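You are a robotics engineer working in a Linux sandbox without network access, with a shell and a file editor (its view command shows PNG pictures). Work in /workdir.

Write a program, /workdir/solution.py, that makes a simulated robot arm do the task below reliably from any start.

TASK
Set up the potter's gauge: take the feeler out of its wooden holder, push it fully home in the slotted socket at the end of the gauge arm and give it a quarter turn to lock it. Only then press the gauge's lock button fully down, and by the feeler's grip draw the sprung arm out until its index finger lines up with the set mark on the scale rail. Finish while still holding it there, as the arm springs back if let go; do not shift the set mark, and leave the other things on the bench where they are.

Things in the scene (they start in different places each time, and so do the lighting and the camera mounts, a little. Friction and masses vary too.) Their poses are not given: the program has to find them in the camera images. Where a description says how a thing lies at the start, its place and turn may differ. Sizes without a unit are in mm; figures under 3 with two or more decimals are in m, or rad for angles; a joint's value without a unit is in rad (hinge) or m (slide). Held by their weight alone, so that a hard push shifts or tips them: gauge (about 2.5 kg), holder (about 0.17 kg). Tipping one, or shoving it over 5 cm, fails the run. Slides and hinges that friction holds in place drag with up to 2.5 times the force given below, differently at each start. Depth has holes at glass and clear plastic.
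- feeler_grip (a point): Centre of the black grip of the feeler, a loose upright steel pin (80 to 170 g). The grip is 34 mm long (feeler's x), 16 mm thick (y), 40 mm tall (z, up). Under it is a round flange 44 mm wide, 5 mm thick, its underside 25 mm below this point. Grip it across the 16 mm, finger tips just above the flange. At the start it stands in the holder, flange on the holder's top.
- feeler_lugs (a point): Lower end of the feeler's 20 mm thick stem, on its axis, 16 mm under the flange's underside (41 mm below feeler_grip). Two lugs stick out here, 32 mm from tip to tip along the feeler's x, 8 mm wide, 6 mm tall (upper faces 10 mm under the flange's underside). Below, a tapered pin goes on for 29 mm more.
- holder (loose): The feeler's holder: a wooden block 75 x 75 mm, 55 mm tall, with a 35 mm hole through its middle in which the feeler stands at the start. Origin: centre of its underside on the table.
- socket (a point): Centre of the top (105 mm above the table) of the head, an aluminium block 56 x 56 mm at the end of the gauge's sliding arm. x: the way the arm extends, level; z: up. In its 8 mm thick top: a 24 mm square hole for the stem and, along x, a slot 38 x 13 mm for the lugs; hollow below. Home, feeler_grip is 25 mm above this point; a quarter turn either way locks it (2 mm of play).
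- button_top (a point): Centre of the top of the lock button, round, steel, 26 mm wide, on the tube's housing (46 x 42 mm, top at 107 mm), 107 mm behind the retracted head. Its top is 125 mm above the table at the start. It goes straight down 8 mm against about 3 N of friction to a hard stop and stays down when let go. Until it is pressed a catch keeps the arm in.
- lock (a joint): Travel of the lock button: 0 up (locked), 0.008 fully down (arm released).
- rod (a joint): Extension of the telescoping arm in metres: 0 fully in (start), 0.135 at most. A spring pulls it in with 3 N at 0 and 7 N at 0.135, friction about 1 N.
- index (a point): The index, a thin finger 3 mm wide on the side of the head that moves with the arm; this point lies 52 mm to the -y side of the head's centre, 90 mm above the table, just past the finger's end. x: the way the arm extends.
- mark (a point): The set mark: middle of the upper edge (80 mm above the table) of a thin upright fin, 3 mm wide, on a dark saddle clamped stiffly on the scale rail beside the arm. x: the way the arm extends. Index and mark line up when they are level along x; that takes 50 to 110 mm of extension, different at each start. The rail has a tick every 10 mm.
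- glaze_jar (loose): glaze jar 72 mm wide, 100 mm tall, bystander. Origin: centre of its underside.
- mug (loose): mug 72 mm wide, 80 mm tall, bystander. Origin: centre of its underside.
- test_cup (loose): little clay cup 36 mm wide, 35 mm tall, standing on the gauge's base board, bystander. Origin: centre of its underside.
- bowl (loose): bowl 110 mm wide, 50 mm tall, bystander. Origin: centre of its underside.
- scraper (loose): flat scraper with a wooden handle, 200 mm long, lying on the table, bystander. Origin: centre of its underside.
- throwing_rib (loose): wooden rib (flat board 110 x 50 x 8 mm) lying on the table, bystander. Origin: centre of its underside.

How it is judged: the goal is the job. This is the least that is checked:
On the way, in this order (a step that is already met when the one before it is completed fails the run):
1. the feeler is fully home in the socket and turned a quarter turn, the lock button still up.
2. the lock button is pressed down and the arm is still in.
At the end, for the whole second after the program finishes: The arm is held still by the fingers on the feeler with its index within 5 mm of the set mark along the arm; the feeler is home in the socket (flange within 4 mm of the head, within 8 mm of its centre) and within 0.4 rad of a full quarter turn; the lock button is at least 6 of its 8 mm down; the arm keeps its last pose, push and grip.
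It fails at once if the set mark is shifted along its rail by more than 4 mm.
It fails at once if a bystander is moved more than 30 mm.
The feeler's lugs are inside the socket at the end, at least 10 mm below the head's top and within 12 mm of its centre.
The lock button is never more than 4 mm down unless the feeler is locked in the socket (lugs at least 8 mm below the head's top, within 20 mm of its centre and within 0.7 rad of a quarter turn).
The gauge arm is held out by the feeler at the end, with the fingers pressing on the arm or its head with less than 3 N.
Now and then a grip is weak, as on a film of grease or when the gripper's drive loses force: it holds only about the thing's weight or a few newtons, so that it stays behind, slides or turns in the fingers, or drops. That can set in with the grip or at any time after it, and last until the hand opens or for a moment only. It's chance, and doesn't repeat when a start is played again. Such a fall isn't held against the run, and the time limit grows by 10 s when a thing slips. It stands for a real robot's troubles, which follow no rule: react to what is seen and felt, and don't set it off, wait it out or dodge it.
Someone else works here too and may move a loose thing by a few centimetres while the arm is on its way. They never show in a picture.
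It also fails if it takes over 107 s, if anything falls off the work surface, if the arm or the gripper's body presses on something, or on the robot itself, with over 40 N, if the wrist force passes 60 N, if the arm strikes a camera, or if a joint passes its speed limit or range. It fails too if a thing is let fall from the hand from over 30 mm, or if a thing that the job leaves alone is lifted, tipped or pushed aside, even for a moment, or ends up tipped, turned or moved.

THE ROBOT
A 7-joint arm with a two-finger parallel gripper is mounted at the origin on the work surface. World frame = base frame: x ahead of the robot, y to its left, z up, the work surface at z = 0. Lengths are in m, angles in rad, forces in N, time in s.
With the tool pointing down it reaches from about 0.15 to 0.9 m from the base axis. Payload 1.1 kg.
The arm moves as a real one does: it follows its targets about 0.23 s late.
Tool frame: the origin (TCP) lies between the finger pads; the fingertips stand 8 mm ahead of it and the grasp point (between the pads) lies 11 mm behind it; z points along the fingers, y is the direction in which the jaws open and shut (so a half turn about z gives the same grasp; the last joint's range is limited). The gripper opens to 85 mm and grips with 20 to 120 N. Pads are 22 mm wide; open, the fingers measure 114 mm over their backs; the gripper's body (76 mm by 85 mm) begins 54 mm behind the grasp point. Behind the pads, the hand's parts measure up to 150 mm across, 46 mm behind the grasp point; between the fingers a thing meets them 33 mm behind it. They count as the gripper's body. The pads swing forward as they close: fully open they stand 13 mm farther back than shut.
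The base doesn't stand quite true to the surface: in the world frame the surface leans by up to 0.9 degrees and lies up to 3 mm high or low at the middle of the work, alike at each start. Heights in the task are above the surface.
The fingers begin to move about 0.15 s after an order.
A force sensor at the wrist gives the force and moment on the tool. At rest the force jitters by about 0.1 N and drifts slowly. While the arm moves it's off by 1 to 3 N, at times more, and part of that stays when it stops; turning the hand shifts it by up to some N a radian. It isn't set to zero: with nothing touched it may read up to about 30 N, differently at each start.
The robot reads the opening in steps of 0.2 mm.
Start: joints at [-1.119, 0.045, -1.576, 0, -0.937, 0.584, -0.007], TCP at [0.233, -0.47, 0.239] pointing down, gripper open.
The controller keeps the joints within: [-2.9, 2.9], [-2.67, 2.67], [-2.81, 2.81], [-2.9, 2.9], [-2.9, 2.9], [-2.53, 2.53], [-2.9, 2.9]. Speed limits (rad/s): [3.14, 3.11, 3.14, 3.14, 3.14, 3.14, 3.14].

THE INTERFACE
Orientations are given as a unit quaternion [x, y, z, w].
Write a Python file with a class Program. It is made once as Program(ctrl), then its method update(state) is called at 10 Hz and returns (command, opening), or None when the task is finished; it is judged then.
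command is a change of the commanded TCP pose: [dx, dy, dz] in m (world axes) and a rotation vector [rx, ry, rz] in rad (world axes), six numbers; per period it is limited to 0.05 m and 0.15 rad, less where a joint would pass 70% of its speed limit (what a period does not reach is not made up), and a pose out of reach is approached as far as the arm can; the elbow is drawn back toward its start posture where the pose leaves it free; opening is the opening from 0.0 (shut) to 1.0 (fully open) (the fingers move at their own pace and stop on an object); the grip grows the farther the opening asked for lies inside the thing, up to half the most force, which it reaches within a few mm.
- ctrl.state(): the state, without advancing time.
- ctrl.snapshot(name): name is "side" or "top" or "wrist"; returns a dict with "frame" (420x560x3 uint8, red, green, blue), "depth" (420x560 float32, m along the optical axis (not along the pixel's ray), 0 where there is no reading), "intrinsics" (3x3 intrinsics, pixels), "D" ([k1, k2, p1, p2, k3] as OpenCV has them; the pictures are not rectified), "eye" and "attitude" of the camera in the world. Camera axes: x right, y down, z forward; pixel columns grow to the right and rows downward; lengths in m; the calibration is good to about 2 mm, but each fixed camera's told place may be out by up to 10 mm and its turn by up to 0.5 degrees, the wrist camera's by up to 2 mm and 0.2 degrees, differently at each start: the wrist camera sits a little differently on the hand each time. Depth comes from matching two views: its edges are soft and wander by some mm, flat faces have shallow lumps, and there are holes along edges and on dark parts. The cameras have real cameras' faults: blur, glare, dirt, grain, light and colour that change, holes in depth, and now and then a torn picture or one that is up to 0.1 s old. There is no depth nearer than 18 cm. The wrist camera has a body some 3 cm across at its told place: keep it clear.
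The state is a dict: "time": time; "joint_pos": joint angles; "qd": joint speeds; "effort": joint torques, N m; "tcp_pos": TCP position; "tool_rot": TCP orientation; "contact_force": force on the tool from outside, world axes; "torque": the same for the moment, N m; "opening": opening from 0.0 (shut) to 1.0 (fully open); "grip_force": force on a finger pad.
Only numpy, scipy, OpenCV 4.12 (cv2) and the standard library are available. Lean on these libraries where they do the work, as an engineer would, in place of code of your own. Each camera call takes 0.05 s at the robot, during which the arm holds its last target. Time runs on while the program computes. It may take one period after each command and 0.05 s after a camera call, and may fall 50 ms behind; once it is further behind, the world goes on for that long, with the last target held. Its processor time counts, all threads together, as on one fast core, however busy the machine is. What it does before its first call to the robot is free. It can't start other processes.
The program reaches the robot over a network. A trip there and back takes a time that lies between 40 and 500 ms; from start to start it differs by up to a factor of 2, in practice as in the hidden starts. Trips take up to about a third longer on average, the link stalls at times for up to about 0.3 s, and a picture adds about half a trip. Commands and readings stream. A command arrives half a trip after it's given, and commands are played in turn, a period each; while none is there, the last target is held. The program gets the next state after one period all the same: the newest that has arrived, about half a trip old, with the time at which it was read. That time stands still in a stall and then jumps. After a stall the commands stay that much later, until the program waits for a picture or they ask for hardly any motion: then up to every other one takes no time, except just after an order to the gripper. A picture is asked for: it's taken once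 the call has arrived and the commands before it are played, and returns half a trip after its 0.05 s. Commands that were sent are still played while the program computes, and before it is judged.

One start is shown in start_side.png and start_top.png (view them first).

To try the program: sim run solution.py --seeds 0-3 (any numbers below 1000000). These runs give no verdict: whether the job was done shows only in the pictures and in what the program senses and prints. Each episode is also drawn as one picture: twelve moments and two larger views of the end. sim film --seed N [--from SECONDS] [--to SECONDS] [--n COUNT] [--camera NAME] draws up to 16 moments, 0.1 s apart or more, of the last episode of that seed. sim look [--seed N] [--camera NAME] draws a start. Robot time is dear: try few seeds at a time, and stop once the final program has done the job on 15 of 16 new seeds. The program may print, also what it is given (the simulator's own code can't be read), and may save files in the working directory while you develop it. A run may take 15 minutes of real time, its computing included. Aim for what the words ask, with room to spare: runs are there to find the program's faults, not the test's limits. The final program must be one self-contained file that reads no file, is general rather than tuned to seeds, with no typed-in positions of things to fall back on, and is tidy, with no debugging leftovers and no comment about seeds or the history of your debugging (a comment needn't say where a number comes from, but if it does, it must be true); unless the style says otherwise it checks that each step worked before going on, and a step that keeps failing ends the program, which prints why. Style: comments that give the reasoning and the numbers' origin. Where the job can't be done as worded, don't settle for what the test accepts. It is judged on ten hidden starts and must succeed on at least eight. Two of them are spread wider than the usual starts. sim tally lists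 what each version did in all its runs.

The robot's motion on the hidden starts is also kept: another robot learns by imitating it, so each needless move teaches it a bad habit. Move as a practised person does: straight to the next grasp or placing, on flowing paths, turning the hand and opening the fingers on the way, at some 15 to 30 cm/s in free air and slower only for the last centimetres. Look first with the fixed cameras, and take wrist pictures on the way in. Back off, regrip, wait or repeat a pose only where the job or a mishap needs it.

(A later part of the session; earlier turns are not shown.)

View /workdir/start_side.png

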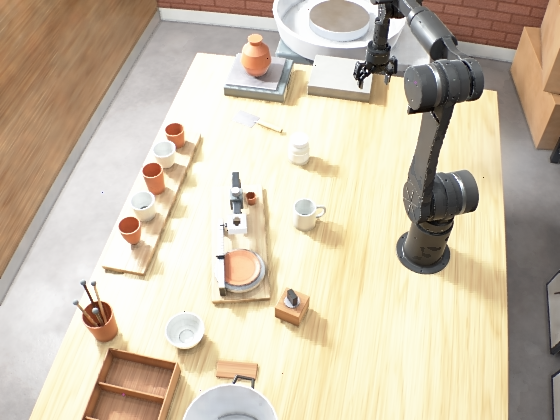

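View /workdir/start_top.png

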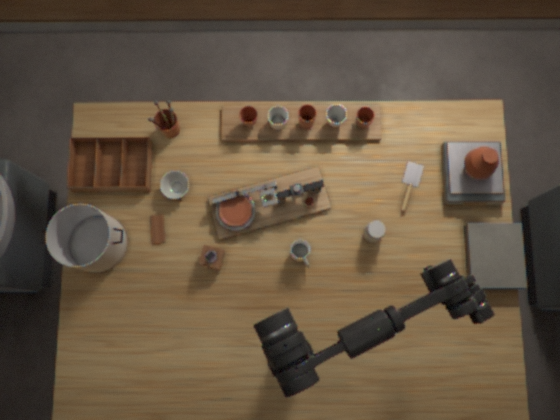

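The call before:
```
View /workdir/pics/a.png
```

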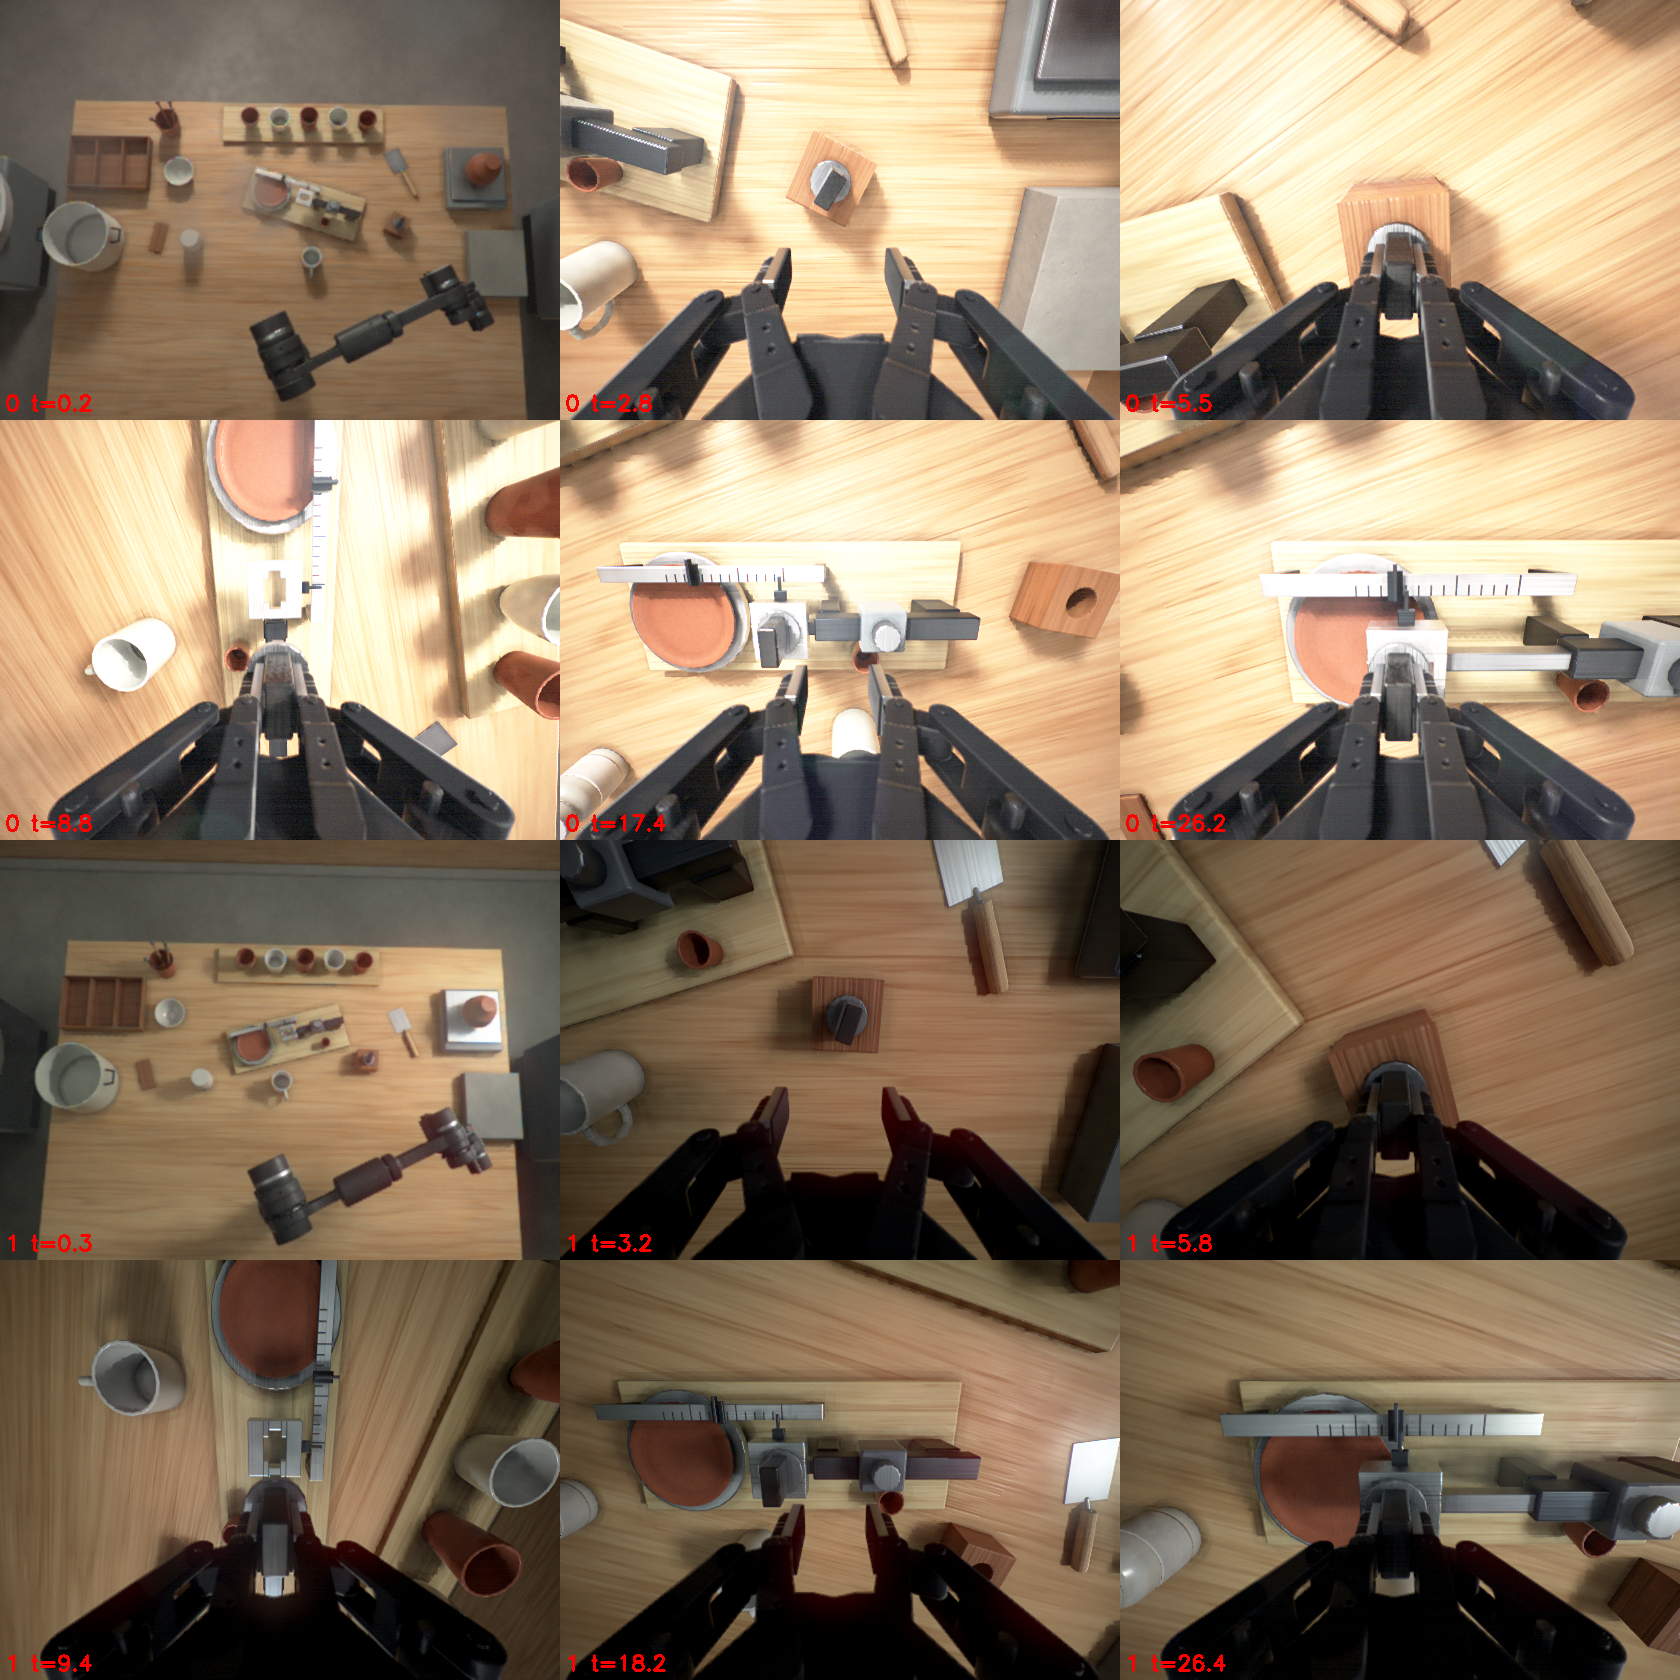

